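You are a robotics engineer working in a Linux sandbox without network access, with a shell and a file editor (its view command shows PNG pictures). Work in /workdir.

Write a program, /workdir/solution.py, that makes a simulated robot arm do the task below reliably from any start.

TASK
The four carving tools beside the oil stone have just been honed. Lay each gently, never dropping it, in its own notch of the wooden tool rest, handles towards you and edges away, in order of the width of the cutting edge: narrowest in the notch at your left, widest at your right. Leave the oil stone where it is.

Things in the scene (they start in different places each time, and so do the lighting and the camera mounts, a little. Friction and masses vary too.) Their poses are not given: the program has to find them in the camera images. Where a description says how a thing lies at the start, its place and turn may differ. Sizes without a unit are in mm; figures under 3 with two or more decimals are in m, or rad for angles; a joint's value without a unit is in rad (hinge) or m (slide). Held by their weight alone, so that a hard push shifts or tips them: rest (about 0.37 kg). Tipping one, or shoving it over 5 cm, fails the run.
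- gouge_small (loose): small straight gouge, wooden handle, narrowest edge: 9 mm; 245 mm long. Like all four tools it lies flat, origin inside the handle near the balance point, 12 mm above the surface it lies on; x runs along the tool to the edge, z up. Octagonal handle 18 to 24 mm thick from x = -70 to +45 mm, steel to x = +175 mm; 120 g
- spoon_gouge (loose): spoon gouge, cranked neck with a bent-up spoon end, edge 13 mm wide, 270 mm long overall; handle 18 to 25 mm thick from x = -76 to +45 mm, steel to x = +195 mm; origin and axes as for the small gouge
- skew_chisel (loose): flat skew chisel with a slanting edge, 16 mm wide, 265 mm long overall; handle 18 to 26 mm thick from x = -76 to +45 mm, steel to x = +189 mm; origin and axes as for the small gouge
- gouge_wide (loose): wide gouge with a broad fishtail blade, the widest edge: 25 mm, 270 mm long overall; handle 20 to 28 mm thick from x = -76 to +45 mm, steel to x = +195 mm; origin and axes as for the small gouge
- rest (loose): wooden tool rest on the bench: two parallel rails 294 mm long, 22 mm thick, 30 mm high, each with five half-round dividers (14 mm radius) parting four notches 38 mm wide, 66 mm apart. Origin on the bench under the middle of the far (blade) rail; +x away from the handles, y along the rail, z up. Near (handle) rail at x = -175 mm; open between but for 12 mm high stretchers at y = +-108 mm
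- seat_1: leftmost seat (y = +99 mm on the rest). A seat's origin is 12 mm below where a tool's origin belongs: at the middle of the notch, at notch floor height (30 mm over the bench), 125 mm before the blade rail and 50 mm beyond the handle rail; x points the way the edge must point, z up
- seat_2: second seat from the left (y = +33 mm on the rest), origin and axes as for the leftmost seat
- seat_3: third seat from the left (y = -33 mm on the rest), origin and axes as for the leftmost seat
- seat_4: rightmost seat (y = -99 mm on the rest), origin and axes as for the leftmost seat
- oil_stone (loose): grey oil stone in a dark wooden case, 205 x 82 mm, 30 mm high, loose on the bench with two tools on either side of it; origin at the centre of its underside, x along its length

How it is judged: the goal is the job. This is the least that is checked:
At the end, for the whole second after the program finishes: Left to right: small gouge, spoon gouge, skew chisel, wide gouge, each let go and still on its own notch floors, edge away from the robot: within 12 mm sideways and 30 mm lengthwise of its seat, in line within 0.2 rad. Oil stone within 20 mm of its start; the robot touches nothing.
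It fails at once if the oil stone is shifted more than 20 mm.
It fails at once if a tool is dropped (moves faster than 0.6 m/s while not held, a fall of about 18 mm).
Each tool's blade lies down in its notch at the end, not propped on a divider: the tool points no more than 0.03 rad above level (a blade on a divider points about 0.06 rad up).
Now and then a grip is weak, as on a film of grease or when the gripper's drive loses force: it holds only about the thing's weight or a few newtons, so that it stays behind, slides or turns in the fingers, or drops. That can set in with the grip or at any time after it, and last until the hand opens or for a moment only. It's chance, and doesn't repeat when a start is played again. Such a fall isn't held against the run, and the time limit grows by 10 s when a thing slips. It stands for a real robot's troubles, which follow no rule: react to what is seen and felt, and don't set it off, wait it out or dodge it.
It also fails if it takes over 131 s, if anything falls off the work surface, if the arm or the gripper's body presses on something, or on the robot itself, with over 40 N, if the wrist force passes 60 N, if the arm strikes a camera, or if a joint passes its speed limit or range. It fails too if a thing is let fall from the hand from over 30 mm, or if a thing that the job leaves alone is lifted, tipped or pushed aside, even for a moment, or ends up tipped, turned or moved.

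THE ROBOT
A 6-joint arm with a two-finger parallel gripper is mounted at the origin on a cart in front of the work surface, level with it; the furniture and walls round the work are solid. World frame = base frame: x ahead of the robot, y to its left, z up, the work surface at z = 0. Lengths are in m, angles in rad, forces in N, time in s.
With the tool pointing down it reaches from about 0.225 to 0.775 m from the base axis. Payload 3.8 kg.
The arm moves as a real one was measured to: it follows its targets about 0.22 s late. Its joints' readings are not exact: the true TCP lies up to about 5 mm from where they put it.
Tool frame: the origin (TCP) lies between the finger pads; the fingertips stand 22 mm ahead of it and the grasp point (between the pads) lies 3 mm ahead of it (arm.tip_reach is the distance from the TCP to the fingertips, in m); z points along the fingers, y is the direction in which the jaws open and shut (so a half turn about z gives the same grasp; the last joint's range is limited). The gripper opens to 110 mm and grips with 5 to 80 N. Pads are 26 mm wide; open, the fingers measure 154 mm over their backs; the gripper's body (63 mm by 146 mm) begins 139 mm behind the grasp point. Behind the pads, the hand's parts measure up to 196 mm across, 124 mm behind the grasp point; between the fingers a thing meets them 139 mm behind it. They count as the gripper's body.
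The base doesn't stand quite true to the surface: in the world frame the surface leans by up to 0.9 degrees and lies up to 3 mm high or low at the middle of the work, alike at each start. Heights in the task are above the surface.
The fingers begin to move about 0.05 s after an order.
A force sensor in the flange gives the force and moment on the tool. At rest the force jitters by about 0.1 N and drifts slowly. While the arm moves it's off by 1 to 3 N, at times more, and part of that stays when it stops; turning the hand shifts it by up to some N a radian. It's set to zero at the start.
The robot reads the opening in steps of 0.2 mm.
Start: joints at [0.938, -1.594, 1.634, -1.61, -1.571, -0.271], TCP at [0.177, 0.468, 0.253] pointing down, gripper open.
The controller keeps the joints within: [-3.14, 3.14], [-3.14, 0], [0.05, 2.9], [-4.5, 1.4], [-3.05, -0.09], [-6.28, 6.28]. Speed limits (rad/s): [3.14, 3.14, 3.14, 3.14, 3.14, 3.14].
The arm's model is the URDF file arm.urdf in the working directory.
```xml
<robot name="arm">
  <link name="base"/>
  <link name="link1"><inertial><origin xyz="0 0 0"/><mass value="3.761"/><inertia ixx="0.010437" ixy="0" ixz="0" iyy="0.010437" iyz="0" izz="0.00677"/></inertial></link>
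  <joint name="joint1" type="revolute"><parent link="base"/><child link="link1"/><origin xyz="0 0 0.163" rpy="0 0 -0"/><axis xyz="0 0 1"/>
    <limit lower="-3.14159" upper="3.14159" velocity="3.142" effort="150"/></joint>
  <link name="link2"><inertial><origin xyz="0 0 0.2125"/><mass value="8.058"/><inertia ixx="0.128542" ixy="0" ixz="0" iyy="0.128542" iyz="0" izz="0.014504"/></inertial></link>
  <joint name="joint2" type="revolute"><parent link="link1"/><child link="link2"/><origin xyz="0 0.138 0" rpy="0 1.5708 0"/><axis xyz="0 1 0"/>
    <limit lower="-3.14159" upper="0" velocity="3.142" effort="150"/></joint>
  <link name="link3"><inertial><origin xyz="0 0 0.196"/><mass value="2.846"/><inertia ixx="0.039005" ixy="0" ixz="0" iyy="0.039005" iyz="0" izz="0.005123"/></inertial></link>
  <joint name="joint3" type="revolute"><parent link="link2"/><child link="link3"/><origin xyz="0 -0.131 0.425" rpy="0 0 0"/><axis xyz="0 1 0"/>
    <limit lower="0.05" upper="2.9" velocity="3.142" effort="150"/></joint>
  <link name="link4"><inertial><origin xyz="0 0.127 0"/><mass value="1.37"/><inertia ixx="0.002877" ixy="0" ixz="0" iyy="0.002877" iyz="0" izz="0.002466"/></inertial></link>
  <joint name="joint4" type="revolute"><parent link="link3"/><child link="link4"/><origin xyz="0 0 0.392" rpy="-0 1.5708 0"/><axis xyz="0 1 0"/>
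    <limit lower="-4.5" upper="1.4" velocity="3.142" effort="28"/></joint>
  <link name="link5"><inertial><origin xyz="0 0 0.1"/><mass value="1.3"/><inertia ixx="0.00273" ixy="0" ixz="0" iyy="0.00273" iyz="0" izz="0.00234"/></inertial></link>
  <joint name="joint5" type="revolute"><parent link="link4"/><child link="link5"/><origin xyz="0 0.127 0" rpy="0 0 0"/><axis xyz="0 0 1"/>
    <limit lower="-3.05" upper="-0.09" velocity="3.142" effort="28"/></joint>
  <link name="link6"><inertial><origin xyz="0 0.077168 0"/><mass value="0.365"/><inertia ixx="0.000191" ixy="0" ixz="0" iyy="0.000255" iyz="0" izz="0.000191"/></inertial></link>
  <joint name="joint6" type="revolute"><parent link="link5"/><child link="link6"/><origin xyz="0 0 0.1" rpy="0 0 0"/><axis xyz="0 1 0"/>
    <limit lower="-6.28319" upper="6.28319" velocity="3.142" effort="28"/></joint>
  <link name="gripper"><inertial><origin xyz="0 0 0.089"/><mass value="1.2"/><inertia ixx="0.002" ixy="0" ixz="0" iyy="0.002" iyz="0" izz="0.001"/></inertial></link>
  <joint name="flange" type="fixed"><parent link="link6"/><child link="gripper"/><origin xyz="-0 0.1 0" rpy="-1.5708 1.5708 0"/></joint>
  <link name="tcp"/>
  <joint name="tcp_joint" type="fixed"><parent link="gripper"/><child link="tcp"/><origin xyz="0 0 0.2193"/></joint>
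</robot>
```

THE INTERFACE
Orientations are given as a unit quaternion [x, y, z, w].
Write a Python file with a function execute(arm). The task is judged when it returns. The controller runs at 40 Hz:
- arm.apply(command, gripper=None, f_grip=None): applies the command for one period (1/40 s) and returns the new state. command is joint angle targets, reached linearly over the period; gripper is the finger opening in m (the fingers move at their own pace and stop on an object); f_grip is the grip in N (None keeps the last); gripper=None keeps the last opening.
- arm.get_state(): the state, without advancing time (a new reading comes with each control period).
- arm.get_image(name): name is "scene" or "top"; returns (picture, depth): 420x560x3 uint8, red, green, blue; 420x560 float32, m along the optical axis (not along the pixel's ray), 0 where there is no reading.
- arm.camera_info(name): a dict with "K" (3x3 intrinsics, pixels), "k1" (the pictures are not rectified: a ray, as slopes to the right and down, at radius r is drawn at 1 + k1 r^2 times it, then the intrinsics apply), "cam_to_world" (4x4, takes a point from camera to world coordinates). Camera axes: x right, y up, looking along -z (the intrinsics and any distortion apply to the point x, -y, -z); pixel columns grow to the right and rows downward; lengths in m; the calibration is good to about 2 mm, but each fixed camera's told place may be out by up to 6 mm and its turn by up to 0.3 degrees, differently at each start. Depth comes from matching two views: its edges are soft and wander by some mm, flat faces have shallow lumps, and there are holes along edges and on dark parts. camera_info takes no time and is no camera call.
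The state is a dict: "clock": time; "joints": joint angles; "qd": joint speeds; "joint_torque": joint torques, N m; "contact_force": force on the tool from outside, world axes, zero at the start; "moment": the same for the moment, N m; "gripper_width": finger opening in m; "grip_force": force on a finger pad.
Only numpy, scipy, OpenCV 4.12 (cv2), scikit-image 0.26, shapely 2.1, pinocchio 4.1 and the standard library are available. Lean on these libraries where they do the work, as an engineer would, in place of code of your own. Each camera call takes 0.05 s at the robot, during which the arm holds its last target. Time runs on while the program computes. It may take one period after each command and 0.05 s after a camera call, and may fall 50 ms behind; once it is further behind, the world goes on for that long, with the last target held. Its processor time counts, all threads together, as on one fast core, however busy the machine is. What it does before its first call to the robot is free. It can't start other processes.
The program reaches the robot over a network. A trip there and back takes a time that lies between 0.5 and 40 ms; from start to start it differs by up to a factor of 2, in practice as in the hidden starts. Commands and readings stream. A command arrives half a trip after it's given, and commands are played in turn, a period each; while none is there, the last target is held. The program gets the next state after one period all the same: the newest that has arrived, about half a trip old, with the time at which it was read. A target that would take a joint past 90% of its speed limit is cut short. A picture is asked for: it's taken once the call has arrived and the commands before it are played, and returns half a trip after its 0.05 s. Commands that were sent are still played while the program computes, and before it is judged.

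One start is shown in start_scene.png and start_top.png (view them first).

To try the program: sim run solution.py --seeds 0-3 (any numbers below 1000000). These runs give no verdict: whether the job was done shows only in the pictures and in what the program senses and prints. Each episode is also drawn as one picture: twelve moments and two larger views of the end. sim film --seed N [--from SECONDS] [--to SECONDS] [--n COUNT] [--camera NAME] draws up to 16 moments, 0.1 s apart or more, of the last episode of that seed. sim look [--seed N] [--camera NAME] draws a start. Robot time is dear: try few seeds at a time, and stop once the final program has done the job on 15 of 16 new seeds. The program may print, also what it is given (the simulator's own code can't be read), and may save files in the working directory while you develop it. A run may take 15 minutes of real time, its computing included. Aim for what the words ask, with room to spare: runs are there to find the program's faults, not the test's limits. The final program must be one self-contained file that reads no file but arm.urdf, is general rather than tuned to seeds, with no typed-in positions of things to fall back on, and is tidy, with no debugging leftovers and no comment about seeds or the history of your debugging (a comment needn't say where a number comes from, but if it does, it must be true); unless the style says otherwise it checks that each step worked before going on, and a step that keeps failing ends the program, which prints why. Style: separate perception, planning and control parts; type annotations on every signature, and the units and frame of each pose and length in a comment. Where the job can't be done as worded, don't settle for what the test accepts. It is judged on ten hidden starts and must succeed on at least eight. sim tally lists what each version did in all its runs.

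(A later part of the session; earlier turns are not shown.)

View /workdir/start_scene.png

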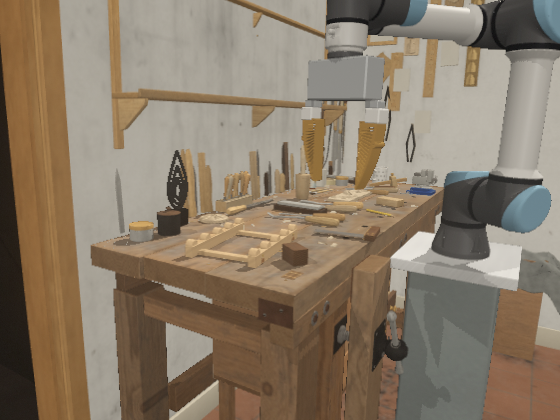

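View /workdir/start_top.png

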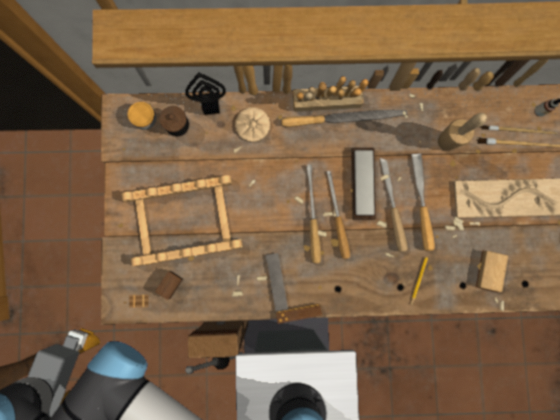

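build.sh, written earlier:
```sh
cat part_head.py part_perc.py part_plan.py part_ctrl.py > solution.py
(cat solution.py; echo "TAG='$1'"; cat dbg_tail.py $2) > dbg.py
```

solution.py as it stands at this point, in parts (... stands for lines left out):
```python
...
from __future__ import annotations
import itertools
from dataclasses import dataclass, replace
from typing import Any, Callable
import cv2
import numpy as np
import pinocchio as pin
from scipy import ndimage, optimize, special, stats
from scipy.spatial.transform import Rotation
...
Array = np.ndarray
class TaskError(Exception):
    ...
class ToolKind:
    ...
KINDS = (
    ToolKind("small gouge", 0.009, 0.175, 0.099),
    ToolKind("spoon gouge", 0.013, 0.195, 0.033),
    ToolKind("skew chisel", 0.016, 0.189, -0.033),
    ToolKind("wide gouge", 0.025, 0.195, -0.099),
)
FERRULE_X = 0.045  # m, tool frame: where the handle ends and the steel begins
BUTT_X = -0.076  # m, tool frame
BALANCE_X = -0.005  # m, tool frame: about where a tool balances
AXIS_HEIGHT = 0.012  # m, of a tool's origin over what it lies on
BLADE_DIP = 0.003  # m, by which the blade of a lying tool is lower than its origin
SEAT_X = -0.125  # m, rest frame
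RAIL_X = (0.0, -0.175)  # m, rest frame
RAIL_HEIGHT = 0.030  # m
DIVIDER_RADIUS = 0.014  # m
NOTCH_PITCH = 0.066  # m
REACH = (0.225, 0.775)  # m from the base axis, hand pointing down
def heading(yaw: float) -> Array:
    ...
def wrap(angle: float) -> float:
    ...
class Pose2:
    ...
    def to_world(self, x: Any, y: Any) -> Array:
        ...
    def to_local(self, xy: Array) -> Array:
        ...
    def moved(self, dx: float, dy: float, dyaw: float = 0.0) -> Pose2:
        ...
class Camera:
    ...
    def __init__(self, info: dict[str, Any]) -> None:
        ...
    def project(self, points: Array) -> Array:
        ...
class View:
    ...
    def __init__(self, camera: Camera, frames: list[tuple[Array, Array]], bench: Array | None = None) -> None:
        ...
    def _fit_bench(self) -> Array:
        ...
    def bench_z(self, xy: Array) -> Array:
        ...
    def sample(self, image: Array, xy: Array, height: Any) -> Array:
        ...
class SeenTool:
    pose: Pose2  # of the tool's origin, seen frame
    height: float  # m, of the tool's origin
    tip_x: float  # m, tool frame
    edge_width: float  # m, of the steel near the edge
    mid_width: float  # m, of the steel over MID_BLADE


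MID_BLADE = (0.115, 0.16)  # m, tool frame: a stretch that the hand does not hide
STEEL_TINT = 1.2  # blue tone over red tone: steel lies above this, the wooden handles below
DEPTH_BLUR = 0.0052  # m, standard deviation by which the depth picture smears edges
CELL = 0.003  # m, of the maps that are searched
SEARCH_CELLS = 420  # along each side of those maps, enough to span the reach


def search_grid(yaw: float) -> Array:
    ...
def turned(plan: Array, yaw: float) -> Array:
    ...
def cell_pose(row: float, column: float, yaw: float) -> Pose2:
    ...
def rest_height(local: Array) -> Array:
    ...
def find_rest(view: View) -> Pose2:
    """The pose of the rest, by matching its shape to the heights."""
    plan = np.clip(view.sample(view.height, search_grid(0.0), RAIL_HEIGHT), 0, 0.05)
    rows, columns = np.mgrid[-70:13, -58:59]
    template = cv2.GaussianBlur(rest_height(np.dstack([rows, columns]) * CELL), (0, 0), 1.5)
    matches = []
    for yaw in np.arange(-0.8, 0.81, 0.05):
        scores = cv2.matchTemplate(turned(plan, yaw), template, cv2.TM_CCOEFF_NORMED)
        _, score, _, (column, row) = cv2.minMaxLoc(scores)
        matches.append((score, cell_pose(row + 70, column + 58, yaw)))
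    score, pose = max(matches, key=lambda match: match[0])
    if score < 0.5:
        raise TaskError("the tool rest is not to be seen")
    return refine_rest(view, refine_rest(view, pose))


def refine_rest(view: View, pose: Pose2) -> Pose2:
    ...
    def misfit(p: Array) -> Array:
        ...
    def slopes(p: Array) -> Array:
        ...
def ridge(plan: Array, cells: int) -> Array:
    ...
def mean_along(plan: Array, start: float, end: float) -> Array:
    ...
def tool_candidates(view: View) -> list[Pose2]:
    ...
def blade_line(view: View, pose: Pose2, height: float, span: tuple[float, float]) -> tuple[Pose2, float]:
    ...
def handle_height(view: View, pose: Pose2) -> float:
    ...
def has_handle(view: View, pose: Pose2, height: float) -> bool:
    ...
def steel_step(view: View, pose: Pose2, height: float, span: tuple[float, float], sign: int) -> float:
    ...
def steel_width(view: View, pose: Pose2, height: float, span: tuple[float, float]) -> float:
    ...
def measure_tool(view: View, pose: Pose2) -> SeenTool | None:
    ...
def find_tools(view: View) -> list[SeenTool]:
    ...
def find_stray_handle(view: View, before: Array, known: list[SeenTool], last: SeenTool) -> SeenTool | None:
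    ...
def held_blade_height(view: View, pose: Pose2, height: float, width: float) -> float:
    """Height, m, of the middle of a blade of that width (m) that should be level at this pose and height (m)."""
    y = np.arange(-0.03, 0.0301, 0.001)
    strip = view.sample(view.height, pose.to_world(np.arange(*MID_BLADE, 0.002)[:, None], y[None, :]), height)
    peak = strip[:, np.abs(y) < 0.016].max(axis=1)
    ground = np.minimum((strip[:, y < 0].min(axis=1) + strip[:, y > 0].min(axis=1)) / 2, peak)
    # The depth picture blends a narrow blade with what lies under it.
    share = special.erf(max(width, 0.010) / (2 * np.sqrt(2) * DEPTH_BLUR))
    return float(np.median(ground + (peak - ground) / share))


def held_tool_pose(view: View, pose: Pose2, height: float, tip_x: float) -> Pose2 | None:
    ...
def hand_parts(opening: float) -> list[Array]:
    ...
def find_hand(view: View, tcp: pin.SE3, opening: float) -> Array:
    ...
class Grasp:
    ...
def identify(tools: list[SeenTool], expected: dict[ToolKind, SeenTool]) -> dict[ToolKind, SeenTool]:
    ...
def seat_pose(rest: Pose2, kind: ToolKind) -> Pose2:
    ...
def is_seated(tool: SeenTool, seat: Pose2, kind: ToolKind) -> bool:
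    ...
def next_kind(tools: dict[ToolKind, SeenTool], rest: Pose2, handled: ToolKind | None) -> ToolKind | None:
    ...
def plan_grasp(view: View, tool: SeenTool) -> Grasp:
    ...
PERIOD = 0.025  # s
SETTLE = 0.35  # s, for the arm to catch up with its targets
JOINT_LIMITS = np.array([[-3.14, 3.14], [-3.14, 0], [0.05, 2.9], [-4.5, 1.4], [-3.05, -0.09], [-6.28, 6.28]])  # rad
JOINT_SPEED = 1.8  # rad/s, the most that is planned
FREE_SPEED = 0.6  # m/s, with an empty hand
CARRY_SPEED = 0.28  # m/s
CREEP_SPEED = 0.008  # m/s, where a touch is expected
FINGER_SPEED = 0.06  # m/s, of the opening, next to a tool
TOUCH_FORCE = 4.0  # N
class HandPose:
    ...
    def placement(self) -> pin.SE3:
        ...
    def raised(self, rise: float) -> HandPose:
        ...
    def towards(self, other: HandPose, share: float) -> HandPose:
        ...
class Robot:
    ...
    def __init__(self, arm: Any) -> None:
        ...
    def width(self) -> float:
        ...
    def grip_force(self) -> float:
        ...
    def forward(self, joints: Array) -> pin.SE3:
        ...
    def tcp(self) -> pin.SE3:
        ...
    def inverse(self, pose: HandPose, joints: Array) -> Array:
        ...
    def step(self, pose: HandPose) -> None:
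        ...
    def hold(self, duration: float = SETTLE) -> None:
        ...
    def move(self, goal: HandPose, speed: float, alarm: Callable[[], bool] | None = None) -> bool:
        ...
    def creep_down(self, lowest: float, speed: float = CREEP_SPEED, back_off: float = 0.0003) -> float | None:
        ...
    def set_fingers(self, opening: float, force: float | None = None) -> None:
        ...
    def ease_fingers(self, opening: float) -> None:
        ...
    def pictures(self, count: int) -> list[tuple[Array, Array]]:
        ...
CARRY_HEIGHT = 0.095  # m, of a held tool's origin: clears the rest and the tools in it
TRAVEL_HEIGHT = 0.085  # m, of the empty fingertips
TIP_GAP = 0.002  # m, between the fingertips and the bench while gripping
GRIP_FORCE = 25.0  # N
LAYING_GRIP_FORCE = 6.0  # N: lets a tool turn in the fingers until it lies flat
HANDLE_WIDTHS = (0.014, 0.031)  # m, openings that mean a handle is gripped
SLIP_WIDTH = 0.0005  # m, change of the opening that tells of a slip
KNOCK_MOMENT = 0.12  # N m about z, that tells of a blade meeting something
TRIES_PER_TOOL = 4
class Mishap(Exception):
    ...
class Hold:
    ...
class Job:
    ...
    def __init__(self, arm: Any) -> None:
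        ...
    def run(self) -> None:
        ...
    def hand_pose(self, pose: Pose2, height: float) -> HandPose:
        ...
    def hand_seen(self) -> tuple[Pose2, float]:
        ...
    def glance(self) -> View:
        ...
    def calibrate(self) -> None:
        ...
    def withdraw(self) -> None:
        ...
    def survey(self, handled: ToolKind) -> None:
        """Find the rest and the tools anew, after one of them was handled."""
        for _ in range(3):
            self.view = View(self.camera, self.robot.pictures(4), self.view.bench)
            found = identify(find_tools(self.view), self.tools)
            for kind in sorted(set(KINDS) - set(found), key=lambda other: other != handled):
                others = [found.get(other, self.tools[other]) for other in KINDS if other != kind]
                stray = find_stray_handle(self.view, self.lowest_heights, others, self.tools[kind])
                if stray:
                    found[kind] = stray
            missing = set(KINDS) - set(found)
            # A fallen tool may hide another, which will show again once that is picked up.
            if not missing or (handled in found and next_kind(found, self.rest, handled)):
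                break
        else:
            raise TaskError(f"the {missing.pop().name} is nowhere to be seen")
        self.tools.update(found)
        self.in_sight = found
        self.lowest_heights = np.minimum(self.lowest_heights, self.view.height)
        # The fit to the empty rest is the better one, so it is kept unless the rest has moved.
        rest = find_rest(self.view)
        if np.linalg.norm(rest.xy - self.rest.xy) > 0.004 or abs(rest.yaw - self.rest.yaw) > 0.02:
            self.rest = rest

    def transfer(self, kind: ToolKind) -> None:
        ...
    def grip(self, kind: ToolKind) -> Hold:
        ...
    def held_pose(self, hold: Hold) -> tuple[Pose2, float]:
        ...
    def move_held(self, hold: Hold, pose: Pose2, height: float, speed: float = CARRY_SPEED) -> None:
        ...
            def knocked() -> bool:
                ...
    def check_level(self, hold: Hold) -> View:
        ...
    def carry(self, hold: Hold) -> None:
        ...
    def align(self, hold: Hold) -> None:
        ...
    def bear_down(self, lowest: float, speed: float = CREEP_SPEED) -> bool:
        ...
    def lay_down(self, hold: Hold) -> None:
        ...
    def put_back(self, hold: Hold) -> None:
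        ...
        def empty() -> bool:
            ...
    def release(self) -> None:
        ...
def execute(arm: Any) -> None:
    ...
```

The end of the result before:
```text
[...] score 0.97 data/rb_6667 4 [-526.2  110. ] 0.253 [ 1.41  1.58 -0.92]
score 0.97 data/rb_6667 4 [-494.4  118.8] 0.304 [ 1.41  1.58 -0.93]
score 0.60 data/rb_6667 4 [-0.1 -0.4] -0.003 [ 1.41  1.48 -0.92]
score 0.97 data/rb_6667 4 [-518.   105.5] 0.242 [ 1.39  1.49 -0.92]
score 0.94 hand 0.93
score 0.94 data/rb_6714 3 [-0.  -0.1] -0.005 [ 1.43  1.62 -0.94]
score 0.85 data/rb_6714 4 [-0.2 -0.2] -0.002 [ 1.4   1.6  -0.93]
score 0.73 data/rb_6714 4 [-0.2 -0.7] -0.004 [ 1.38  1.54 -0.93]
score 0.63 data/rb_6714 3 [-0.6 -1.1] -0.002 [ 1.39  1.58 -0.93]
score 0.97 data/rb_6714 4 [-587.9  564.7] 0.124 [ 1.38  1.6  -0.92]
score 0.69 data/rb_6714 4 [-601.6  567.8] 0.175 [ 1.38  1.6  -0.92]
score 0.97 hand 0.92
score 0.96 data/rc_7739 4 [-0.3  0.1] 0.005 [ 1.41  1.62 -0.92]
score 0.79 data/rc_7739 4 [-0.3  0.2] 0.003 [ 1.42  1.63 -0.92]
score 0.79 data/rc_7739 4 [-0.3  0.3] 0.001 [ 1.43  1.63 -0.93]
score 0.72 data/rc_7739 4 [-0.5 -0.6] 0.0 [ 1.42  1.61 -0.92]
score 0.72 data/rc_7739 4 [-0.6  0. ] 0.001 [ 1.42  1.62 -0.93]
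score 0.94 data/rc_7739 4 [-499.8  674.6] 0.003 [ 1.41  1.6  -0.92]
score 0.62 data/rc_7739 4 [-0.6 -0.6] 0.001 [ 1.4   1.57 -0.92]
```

```bash
cd /workdir; python3 - <<'E'
def sub(s,a,b):
    assert s.count(a)==1,(a,s.count(a)); return s.replace(a,b)
s=open('part_perc.py').read()
s=sub(s,"""        scores = cv2.matchTemplate(turned(plan, yaw), template, cv2.TM_CCOEFF_NORMED)
        _, score, _, (column, row) = cv2.minMaxLoc(scores)
""","""        heights = turned(plan, yaw)
        # The normalised score means nothing on flat ground, so a match must be about as tall as the rest, too.
        tall = cv2.matchTemplate(heights, template, cv2.TM_CCOEFF) > 0.5 * template.var() * template.size
        _, score, _, (column, row) = cv2.minMaxLoc(cv2.matchTemplate(heights, template, cv2.TM_CCOEFF_NORMED) * tall)
""")
s=sub(s,"score < 0.5:","score < 0.4:")
s=sub(s,"STEEL_TINT = 1.2 ","STEEL_TINT = 1.12 ")
open('part_perc.py','w').write(s)
E
sh build.sh d; sed -i 's/score < 0.5:/score < 0.4:/g' t5.py; python3 t5.py data/r*_* | cut -c1-60 | tail -27;awk 'length>120' solution.py; python3 -c "
import pickle,v,time
from solution import *
d=pickle.load(open(v.fs[0],'rb'));vw=View(Camera(d['top_info']),d['top'][:4]);t=time.time();find_rest(vw);print(time.time()-t)"
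```

```text
score 0.97 hand 0.93
score 0.97 data/ra_6125 4 [0.3 0.5] 0.002 [ 1.4   1.59 -0.91
score 0.79 data/ra_6125 4 [0.1 0.6] 0.001 [ 1.4   1.6  -0.91
score 0.75 data/ra_6125 4 [0.2 0.3] 0.002 [ 1.29  1.6  -0.91
score 0.69 data/ra_6125 4 [-0.2  0.9] 0.002 [ 1.29  1.6  -0.
score 0.64 data/ra_6125 4 [-0.1  1.3] 0.004 [ 1.3   1.59 -0.
score 0.96 hand 0.92
score 0.96 data/rb_6667 3 [-0.  -0.2] -0.0 [ 1.4   1.57 -0.9
score 0.80 data/rb_6667 4 [-0.1  0.1] 0.001 [ 1.41  1.58 -0.
score 0.68 data/rb_6667 4 [-0.3 -0.3] -0.004 [ 1.41  1.58 -0
score 0.60 data/rb_6667 4 [-0.1 -0.4] -0.003 [ 1.41  1.48 -0
score 0.61 data/rb_6667 4 [-0.5 -0.1] 0.001 [ 1.39  1.49 -0.
score 0.94 hand 0.93
score 0.94 data/rb_6714 3 [-0.  -0.1] -0.005 [ 1.43  1.62 -0
score 0.85 data/rb_6714 4 [-0.2 -0.2] -0.002 [ 1.4   1.6  -0
score 0.73 data/rb_6714 4 [-0.2 -0.7] -0.004 [ 1.38  1.54 -0
score 0.63 data/rb_6714 3 [-0.6 -1.1] -0.002 [ 1.39  1.58 -0
score 0.70 data/rb_6714 4 [ 0.4 -1.8] 0.003 [ 1.38  1.6  -0.
score 0.64 data/rb_6714 4 [ 0.2 -1.8] -0.0 [ 1.38  1.6  -0.9
score 0.97 hand 0.92
score 0.96 data/rc_7739 4 [-0.3  0.1] 0.005 [ 1.41  1.62 -0.
score 0.79 data/rc_7739 4 [-0.3  0.2] 0.003 [ 1.42  1.63 -0.
score 0.79 data/rc_7739 4 [-0.3  0.3] 0.001 [ 1.43  1.63 -0.
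score 0.72 data/rc_7739 4 [-0.5 -0.6] 0.0 [ 1.42  1.61 -0.92
score 0.72 data/rc_7739 4 [-0.6  0. ] 0.001 [ 1.42  1.62 -0.
score 0.68 data/rc_7739 4 [-0.6 -0.6] 0.004 [ 1.41  1.6  -0.
score 0.62 data/rc_7739 4 [-0.6 -0.6] 0.001 [ 1.4   1.57 -0.
0.39449548721313477
```

```bash
cd /workdir; python3 - <<'E'
s=open('part_ctrl.py').read()
a="""        if np.linalg.norm(rest.xy - self.rest.xy) > 0.004 or abs(rest.yaw - self.rest.yaw) > 0.02:
"""
b="""        shift = np.linalg.norm(rest.xy - self.rest.xy)
        if shift > 0.05:
            raise TaskError("the tool rest has been pushed far from its place")
        if shift > 0.004 or abs(rest.yaw - self.rest.yaw) > 0.02:
"""
assert a in s;open('part_ctrl.py','w').write(s.replace(a,b))
E
sh build.sh d; sim run solution.py --seeds 100-103
```

```text
seed 100: ran (79.77 s, 3.66 s of it while the program computed)
  peaks (forces smoothed over 0.04 s; joint_speed as a share of its limit): {'wrist_N': 10.27, 'joint_speed': 0.54}
  printed:
    small gouge: in its notch, +1 mm along, -0.7 mm across, turned +0.014 rad
    spoon gouge: in its notch, +1 mm along, +0.6 mm across, turned -0.004 rad
    skew chisel: in its notch, +2 mm along, +0.6 mm across, turned -0.002 rad
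    wide gouge: in its notch, +1 mm along, -0.1 mm across, turned -0.000 rad
seed 101: ran (83.74 s, 3.88 s of it while the program computed)
  peaks (forces smoothed over 0.04 s; joint_speed as a share of its limit): {'wrist_N': 10.21, 'joint_speed': 0.52}
  printed:
    wide gouge: the grip changed, to 21.0 mm at 25.0 N
    small gouge: in its notch, +1 mm along, -0.9 mm across, turned -0.002 rad
    spoon gouge: in its notch, -1 mm along, -0.6 mm across, turned +0.005 rad
    skew chisel: in its notch, +2 mm along, -1.9 mm across, turned +0.010 rad
    wide gouge: in its notch, +2 mm along, +0.7 mm across, turned -0.006 rad
seed 102: ran (78.07 s, 3.61 s of it while the program computed)
  peaks (forces smoothed over 0.04 s; joint_speed as a share of its limit): {'wrist_N': 11.19, 'joint_speed': 0.54}
  printed:
    small gouge: in its notch, +1 mm along, -0.3 mm across, turned +0.007 rad
    spoon gouge: in its notch, -1 mm along, -0.2 mm across, turned +0.002 rad
    skew chisel: in its notch, +2 mm along, -0.2 mm across, turned +0.004 rad
    wide gouge: in its notch, +2 mm along, -0.3 mm across, turned +0.005 rad
seed 103: ran (114.37 s, 5.34 s of it while the program computed)
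  peaks (forces smoothed over 0.04 s; joint_speed as a share of its limit): {'wrist_N': 12.65, 'joint_speed': 0.55}
  printed:
    spoon gouge: it is not level in the fingers
    spoon gouge: it is not level in the fingers
    small gouge: in its notch, +1 mm along, -0.4 mm across, turned -0.000 rad
    spoon gouge: in its notch, -0 mm along, -0.2 mm across, turned -0.002 rad
    skew chisel: in its notch, -0 mm along, +0.4 mm across, turned -0.001 rad
    wide gouge: in its notch, -1 mm along, +1.1 mm across, turned -0.010 rad
seed 100 drawn, picture: /workdir/pics/film_19_100.png
seed 101 drawn, picture: /workdir/pics/film_19_101.png
seed 102 drawn, picture: /workdir/pics/film_19_102.png
seed 103 drawn, picture: /workdir/pics/film_19_103.png
4 run
```

```bash
cd /workdir; sh build.sh e hook.py; sim run dbg.py --seeds 103; cat > gl.py <<'E'
import pickle,sys,glob,numpy as np
from solution import *
m=pin.buildModelFromUrdf('arm.urdf');D=m.createData();F=m.getFrameId('tcp')
def fk(q):pin.framesForwardKinematics(m,D,np.array(q));return D.oMf[F].copy()
L=[]
for d in sys.argv[1:]:
    log,info=pickle.load(open(d+'/log.pkl','rb'));cam=Camera(info);fs=sorted(glob.glob(d+'/i*.pkl'))
    v0=View(cam,pickle.load(open(fs[0],'rb')))
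    for f in fs:
        k=int(f[-9:-4]);l=log[k-1];T=fk(l[3]['joints'])
        if 'check_level' in l[4]:
            v=View(cam,pickle.load(open(f,'rb')),v0.bench);x,y=np.mgrid[.23:0:-.001,.06:-.06:-.001];p=Pose2(T.translation[:2],np.arctan2(-T.rotation[1,0],-T.rotation[0,0]))
            g=p.to_world(x,y);h=T.translation[2]-.01
            L.append(np.vstack([v.sample(v.colour,g,h)[...,::-1].astype('u1'),cv2.applyColorMap((v.sample(v.height,g,h)/.13*255).clip(0,255).astype('u1'),cv2.COLORMAP_TURBO)]))
cv2.imwrite('data/s.png',np.hstack(L))
E
python3 gl.py data/re_*
```

View /workdir/data/s.png

```text
seed 103: ran (83.36 s, 3.89 s of it while the program computed)
  peaks (forces smoothed over 0.04 s; joint_speed as a share of its limit): {'wrist_N': 11.26, 'joint_speed': 0.55}
  printed:
    spoon gouge: poor grip, 20.5 mm wide at 8.3 N
      blade -19 at 95 w7.0  blade -2 at 95 w7.0  blade -2 at 72 w7.0  blade +3 at 95 w15.0  blade +7 at 95 w15.0  blade +6 at 72 w15.0  blade +2 at 95 w20.5  blade +3 at 95 w20.5  blade +22 at 95 w9.0  blade +13 at 95 w9.0  blade +11 at 72 w9.0small gouge: in its notch, +1 mm along, +0.4 mm across, turned -0.003 rad
    spoon gouge: in its notch, -0 mm along, -0.7 mm across, turned -0.001 rad
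    skew chisel: in its notch, -0 mm along, +0.3 mm across, turned -0.002 rad
    wide gouge: in its notch, +2 mm along, +2.7 mm across, turned -0.009 rad
    data/re_5405
seed 103 drawn, picture: /workdir/pics/film_20_103.png
1 run
```

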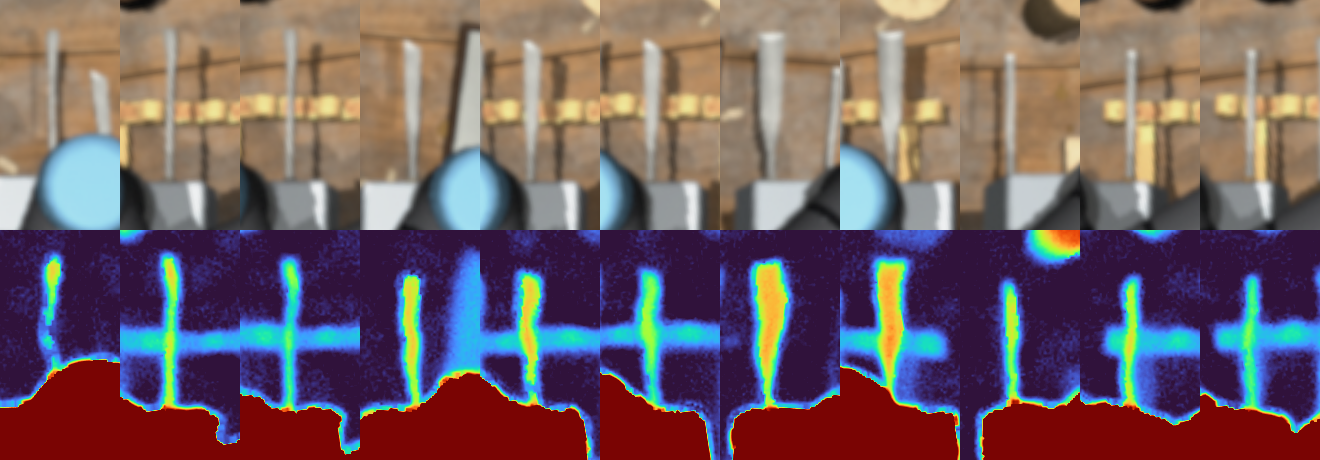

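```bash
cd /workdir; cat > t6.py <<'E'
import pickle,sys,glob,numpy as np
from solution import *
m=pin.buildModelFromUrdf('arm.urdf');D=m.createData();F=m.getFrameId('tcp')
def fk(q):pin.framesForwardKinematics(m,D,np.array(q));return D.oMf[F].copy()
R=[]
for d in sys.argv[1:]:
    log,info=pickle.load(open(d+'/log.pkl','rb'));cam=Camera(info);fs=sorted(glob.glob(d+'/i*.pkl'))
    v0=View(cam,pickle.load(open(fs[0],'rb')))
    for f in fs:
        k=int(f[-9:-4]);l=log[k-1];T=fk(l[3]['joints'])
        if 'check_level' in l[4]:
            v=View(cam,pickle.load(open(f,'rb')),v0.bench);p=Pose2(T.translation[:2],np.arctan2(-T.rotation[1,0],-T.rotation[0,0]))
            h=.095 if T.translation[2]>.09 else .072
            p=held_tool_pose(v,p,h,.185) or p;p=Pose2(p.to_world(p.to_local(T.translation[:2])[0]+.005,0),p.yaw)
            w=steel_width(v,p,h,(.14,.17));y=np.arange(-.016,.0161,.001)
            pk=v.sample(v.height,p.to_world(np.arange(.115,.19,.002)[:,None],y[None]),h).max(1)
            R.append((round(w*1000),h,d[5:],np.round([np.median(pk[:23])/h,np.percentile(pk[:28],80)/h,np.percentile(pk,80)/h,np.percentile(pk[15:],80)/h],2).tolist()))
for r in sorted(R):print(*r)
E
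python3 t6.py data/r*_*
```

```text
8 0.072 ra_6125 [0.6800000071525574, 0.7300000190734863, 0.75, 0.7300000190734863]
8 0.095 ra_6078 [0.6899999976158142, 0.7300000190734863, 0.7200000286102295, 0.6899999976158142]
8 0.095 ra_6125 [0.6499999761581421, 0.699999988079071, 0.8500000238418579, 0.8899999856948853]
8 0.095 rb_6667 [0.6899999976158142, 0.7400000095367432, 0.7200000286102295, 0.6299999952316284]
8 0.095 rb_6714 [0.5899999737739563, 0.6299999952316284, 0.7200000286102295, 0.800000011920929]
8 0.095 rc_7739 [0.6700000166893005, 0.7200000286102295, 0.8100000023841858, 0.8700000047683716]
8 0.095 re_5405 [0.5, 0.6399999856948853, 0.75, 0.8399999737739563]
9 0.072 ra_6078 [0.699999988079071, 0.7300000190734863, 0.7099999785423279, 0.6899999976158142]
9 0.072 ra_6078 [0.7099999785423279, 0.7300000190734863, 0.7300000190734863, 0.7300000190734863]
9 0.095 ra_6078 [0.6600000262260437, 0.7300000190734863, 0.800000011920929, 0.8399999737739563]
9 0.095 re_5405 [0.6299999952316284, 0.7300000190734863, 0.8199999928474426, 0.8399999737739563]
9 0.095 re_5405 [0.7400000095367432, 0.7900000214576721, 0.7599999904632568, 0.7400000095367432]
10 0.072 ra_6125 [0.7200000286102295, 0.75, 0.7400000095367432, 0.6700000166893005]
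10 0.072 rb_6667 [0.7300000190734863, 0.7400000095367432, 0.7300000190734863, 0.7200000286102295]
10 0.072 rb_6714 [0.6600000262260437, 0.699999988079071, 0.6899999976158142, 0.6700000166893005]
10 0.072 rc_7739 [0.6100000143051147, 0.6800000071525574, 0.7799999713897705, 0.7799999713897705]
10 0.072 rc_7739 [0.6899999976158142, 0.7200000286102295, 0.7099999785423279, 0.699999988079071]
10 0.072 re_5405 [0.6600000262260437, 0.7599999904632568, 0.8299999833106995, 0.8700000047683716]
10 0.072 re_5405 [0.7799999713897705, 0.8199999928474426, 0.800000011920929, 0.75]
10 0.095 ra_6078 [0.6600000262260437, 0.699999988079071, 0.6899999976158142, 0.699999988079071]
10 0.095 ra_6125 [0.6100000143051147, 0.7200000286102295, 0.7799999713897705, 0.8299999833106995]
10 0.095 ra_6125 [0.6899999976158142, 0.699999988079071, 0.699999988079071, 0.6899999976158142]
10 0.095 ra_6125 [0.6899999976158142, 0.7599999904632568, 0.7099999785423279, 0.6899999976158142]
10 0.095 rb_6667 [0.7300000190734863, 0.75, 0.7400000095367432, 0.7200000286102295]
10 0.095 rb_6714 [0.5899999737739563, 0.7400000095367432, 0.800000011920929, 0.8299999833106995]
10 0.095 rb_6714 [0.6600000262260437, 0.6800000071525574, 0.6700000166893005, 0.6399999856948853]
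10 0.095 rb_6714 [0.6700000166893005, 0.7200000286102295, 0.7099999785423279, 0.6200000047683716]
10 0.095 rc_7739 [0.41999998688697815, 0.4399999976158142, 0.4300000071525574, 0.20999999344348907]
10 0.095 rc_7739 [0.6499999761581421, 0.699999988079071, 0.6899999976158142, 0.6499999761581421]
10 0.095 rc_7739 [0.6899999976158142, 0.7599999904632568, 0.7400000095367432, 0.7400000095367432]
10 0.095 re_5405 [0.7900000214576721, 0.800000011920929, 0.800000011920929, 0.75]
11 0.072 ra_6078 [0.6899999976158142, 0.7300000190734863, 0.7799999713897705, 0.800000011920929]
11 0.072 rb_6714 [0.6700000166893005, 0.7599999904632568, 0.7699999809265137, 0.7799999713897705]
11 0.095 ra_6078 [0.6899999976158142, 0.7799999713897705, 0.8399999737739563, 0.8500000238418579]
11 0.095 rc_7739 [0.6100000143051147, 0.7300000190734863, 0.800000011920929, 0.8500000238418579]
16 0.072 ra_6078 [0.8799999952316284, 0.9200000166893005, 0.8899999856948853, 0.8700000047683716]
16 0.072 ra_6125 [0.8700000047683716, 0.8899999856948853, 0.8799999952316284, 0.8700000047683716]
16 0.072 re_5405 [0.9200000166893005, 0.9300000071525574, 0.9300000071525574, 0.8799999952316284]
16 0.095 ra_6078 [0.9300000071525574, 0.9300000071525574, 0.9300000071525574, 0.9300000071525574]
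16 0.095 ra_6125 [0.8799999952316284, 0.8999999761581421, 0.8899999856948853, 0.8600000143051147]
16 0.095 ra_6125 [0.8899999856948853, 0.8999999761581421, 0.8899999856948853, 0.8899999856948853]
16 0.095 rb_6667 [0.8700000047683716, 0.8899999856948853, 0.8799999952316284, 0.8500000238418579]
16 0.095 rc_7739 [0.8999999761581421, 0.9200000166893005, 0.9100000262260437, 0.8899999856948853]
16 0.095 re_5405 [0.8500000238418579, 0.8700000047683716, 0.8600000143051147, 0.8500000238418579]
16 0.095 re_5405 [0.8899999856948853, 0.8999999761581421, 0.8999999761581421, 0.8799999952316284]
17 0.072 rb_6667 [0.8399999737739563, 0.8500000238418579, 0.8500000238418579, 0.8500000238418579]
17 0.072 rb_6714 [0.8199999928474426, 0.8700000047683716, 0.8600000143051147, 0.8299999833106995]
17 0.072 rc_7739 [0.8999999761581421, 0.9200000166893005, 0.9200000166893005, 0.9200000166893005]
18 0.095 ra_6078 [0.8299999833106995, 0.8500000238418579, 0.8399999737739563, 0.8199999928474426]
18 0.095 rb_6667 [0.8700000047683716, 0.8799999952316284, 0.8799999952316284, 0.8700000047683716]
18 0.095 rb_6714 [0.8399999737739563, 0.8600000143051147, 0.8600000143051147, 0.8600000143051147]
18 0.095 rb_6714 [0.8700000047683716, 0.8799999952316284, 0.8799999952316284, 0.8799999952316284]
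18 0.095 rc_7739 [0.8600000143051147, 0.8700000047683716, 0.8700000047683716, 0.8700000047683716]
22 0.072 ra_6125 [0.9300000071525574, 0.949999988079071, 0.9399999976158142, 0.949999988079071]
22 0.095 ra_6125 [0.9399999976158142, 0.949999988079071, 0.949999988079071, 0.949999988079071]
22 0.095 ra_6125 [0.9599999785423279, 0.9700000286102295, 0.9599999785423279, 0.9599999785423279]
22 0.095 rc_7739 [1.2699999809265137, 1.3300000429153442, 1.3899999856948853, 1.399999976158142]
23 0.095 rc_7739 [0.9399999976158142, 0.949999988079071, 0.949999988079071, 0.9300000071525574]
23 0.095 re_5405 [0.9399999976158142, 0.949999988079071, 0.949999988079071, 0.9300000071525574]
23 0.095 re_5405 [0.949999988079071, 0.9700000286102295, 0.9700000286102295, 0.949999988079071]
24 0.072 ra_6078 [0.9800000190734863, 1.0, 0.9900000095367432, 0.949999988079071]
24 0.072 rb_6667 [0.8999999761581421, 0.9100000262260437, 0.9100000262260437, 0.8999999761581421]
24 0.072 rc_7739 [0.8999999761581421, 0.9200000166893005, 0.9100000262260437, 0.8999999761581421]
24 0.095 ra_6078 [0.9399999976158142, 0.949999988079071, 0.9399999976158142, 0.9300000071525574]
24 0.095 rb_6667 [0.9100000262260437, 0.9200000166893005, 0.9200000166893005, 0.9100000262260437]
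24 0.095 rb_6667 [0.9300000071525574, 0.9399999976158142, 0.9300000071525574, 0.9399999976158142]
24 0.095 rb_6714 [0.9599999785423279, 0.9700000286102295, 0.9700000286102295, 0.9599999785423279]
24 0.095 rc_7739 [0.9200000166893005, 0.9399999976158142, 0.9399999976158142, 0.9200000166893005]
25 0.095 rb_6714 [0.9700000286102295, 0.9900000095367432, 0.9900000095367432, 0.9800000190734863]
26 0.095 ra_6078 [0.9800000190734863, 0.9900000095367432, 0.9900000095367432, 0.9800000190734863]
```

```bash
cd /workdir; python3 - <<'E'
def sub(s,a,b):
    assert s.count(a)==1,(a,s.count(a)); return s.replace(a,b)
s=open('part_perc.py').read()
s=sub(s,"MID_BLADE = (0.115, 0.16)","MID_BLADE = (0.115, 0.17)")
s=sub(s,"max(width, 0.010)","max(width, 0.011)")
s=sub(s,"with what lies under it.\n","with what lies under it, and misses it in places.\n")
s=sub(s,"np.median(ground + (peak - ground) / share)","np.percentile(ground + (peak - ground) / share, 80)")
open('part_perc.py','w').write(s)
E
sh build.sh f; sed -i 's/R.append(.*/R.append((round(w*1000),round(1000*(held_blade_height(v,p,h,w)-h+.003))))/; s/^for r in sorted.*/print(sorted(R))/' t6.py; python3 t6.py data/r*_*; sim run solution.py --seeds 200-203
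```

```text
[(8, -7), (8, -6), (8, 0), (8, 2), (8, 5), (8, 7), (8, 8), (9, -2), (9, 2), (9, 5), (9, 6), (9, 10), (10, -33), (10, -4), (10, -4), (10, -2), (10, -1), (10, 1), (10, 1), (10, 1), (10, 2), (10, 2), (10, 2), (10, 3), (10, 4), (10, 5), (10, 8), (10, 8), (10, 8), (10, 10), (10, 16), (11, 4), (11, 4), (11, 5), (11, 8), (16, 2), (16, 3), (16, 4), (16, 4), (16, 4), (16, 5), (16, 5), (16, 6), (16, 7), (16, 8), (17, -1), (17, -1), (17, 4), (18, -3), (18, -2), (18, -2), (18, 0), (18, 0), (22, 2), (22, 2), (22, 2), (22, 39), (23, 1), (23, 1), (23, 3), (24, -2), (24, -2), (24, -2), (24, -1), (24, -1), (24, 0), (24, 3), (24, 4), (25, 3), (26, 3)]
seed 200: ran (78.87 s, 3.69 s of it while the program computed)
  peaks (forces smoothed over 0.04 s; joint_speed as a share of its limit): {'wrist_N': 9.37, 'joint_speed': 0.54}
  printed:
    wide gouge: the grip changed, to 21.2 mm at 25.0 N
    small gouge: in its notch, -0 mm along, +0.3 mm across, turned -0.003 rad
    spoon gouge: in its notch, +1 mm along, +0.9 mm across, turned -0.009 rad
    skew chisel: in its notch, +1 mm along, +1.9 mm across, turned -0.006 rad
    wide gouge: in its notch, -2 mm along, +1.8 mm across, turned -0.004 rad
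seed 201: ran (82.4 s, 3.78 s of it while the program computed)
  peaks (forces smoothed over 0.04 s; joint_speed as a share of its limit): {'wrist_N': 10.48, 'joint_speed': 0.54}
  printed:
    spoon gouge: the grip changed, to 18.0 mm at 25.0 N
    small gouge: in its notch, -1 mm along, -0.1 mm across, turned +0.003 rad
    spoon gouge: in its notch, -3 mm along, +0.1 mm across, turned -0.002 rad
    skew chisel: in its notch, -1 mm along, +0.2 mm across, turned -0.000 rad
    wide gouge: in its notch, +1 mm along, +1.7 mm across, turned -0.009 rad
seed 202: ran (83.63 s, 3.72 s of it while the program computed)
  peaks (forces smoothed over 0.04 s; joint_speed as a share of its limit): {'wrist_N': 11.69, 'joint_speed': 0.55}
  printed:
    small gouge: in its notch, +0 mm along, +1.3 mm across, turned -0.007 rad
    spoon gouge: in its notch, -0 mm along, -0.9 mm across, turned +0.003 rad
    skew chisel: in its notch, +0 mm along, -0.1 mm across, turned +0.005 rad
    wide gouge: in its notch, +1 mm along, +1.0 mm across, turned -0.005 rad
seed 203: ran (76.85 s, 3.88 s of it while the program computed)
  peaks (forces smoothed over 0.04 s; joint_speed as a share of its limit): {'wrist_N': 11.12, 'joint_speed': 0.51}
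  printed:
    small gouge: in its notch, +1 mm along, +0.1 mm across, turned +0.001 rad
    spoon gouge: in its notch, -2 mm along, +0.6 mm across, turned -0.007 rad
    skew chisel: in its notch, +0 mm along, +1.1 mm across, turned -0.011 rad
    wide gouge: in its notch, -0 mm along, +2.2 mm across, turned -0.007 rad
seed 200 drawn, picture: /workdir/pics/film_24_200.png
seed 201 drawn, picture: /workdir/pics/film_24_201.png
seed 202 drawn, picture: /workdir/pics/film_24_202.png
seed 203 drawn, picture: /workdir/pics/film_24_203.png
4 run
```

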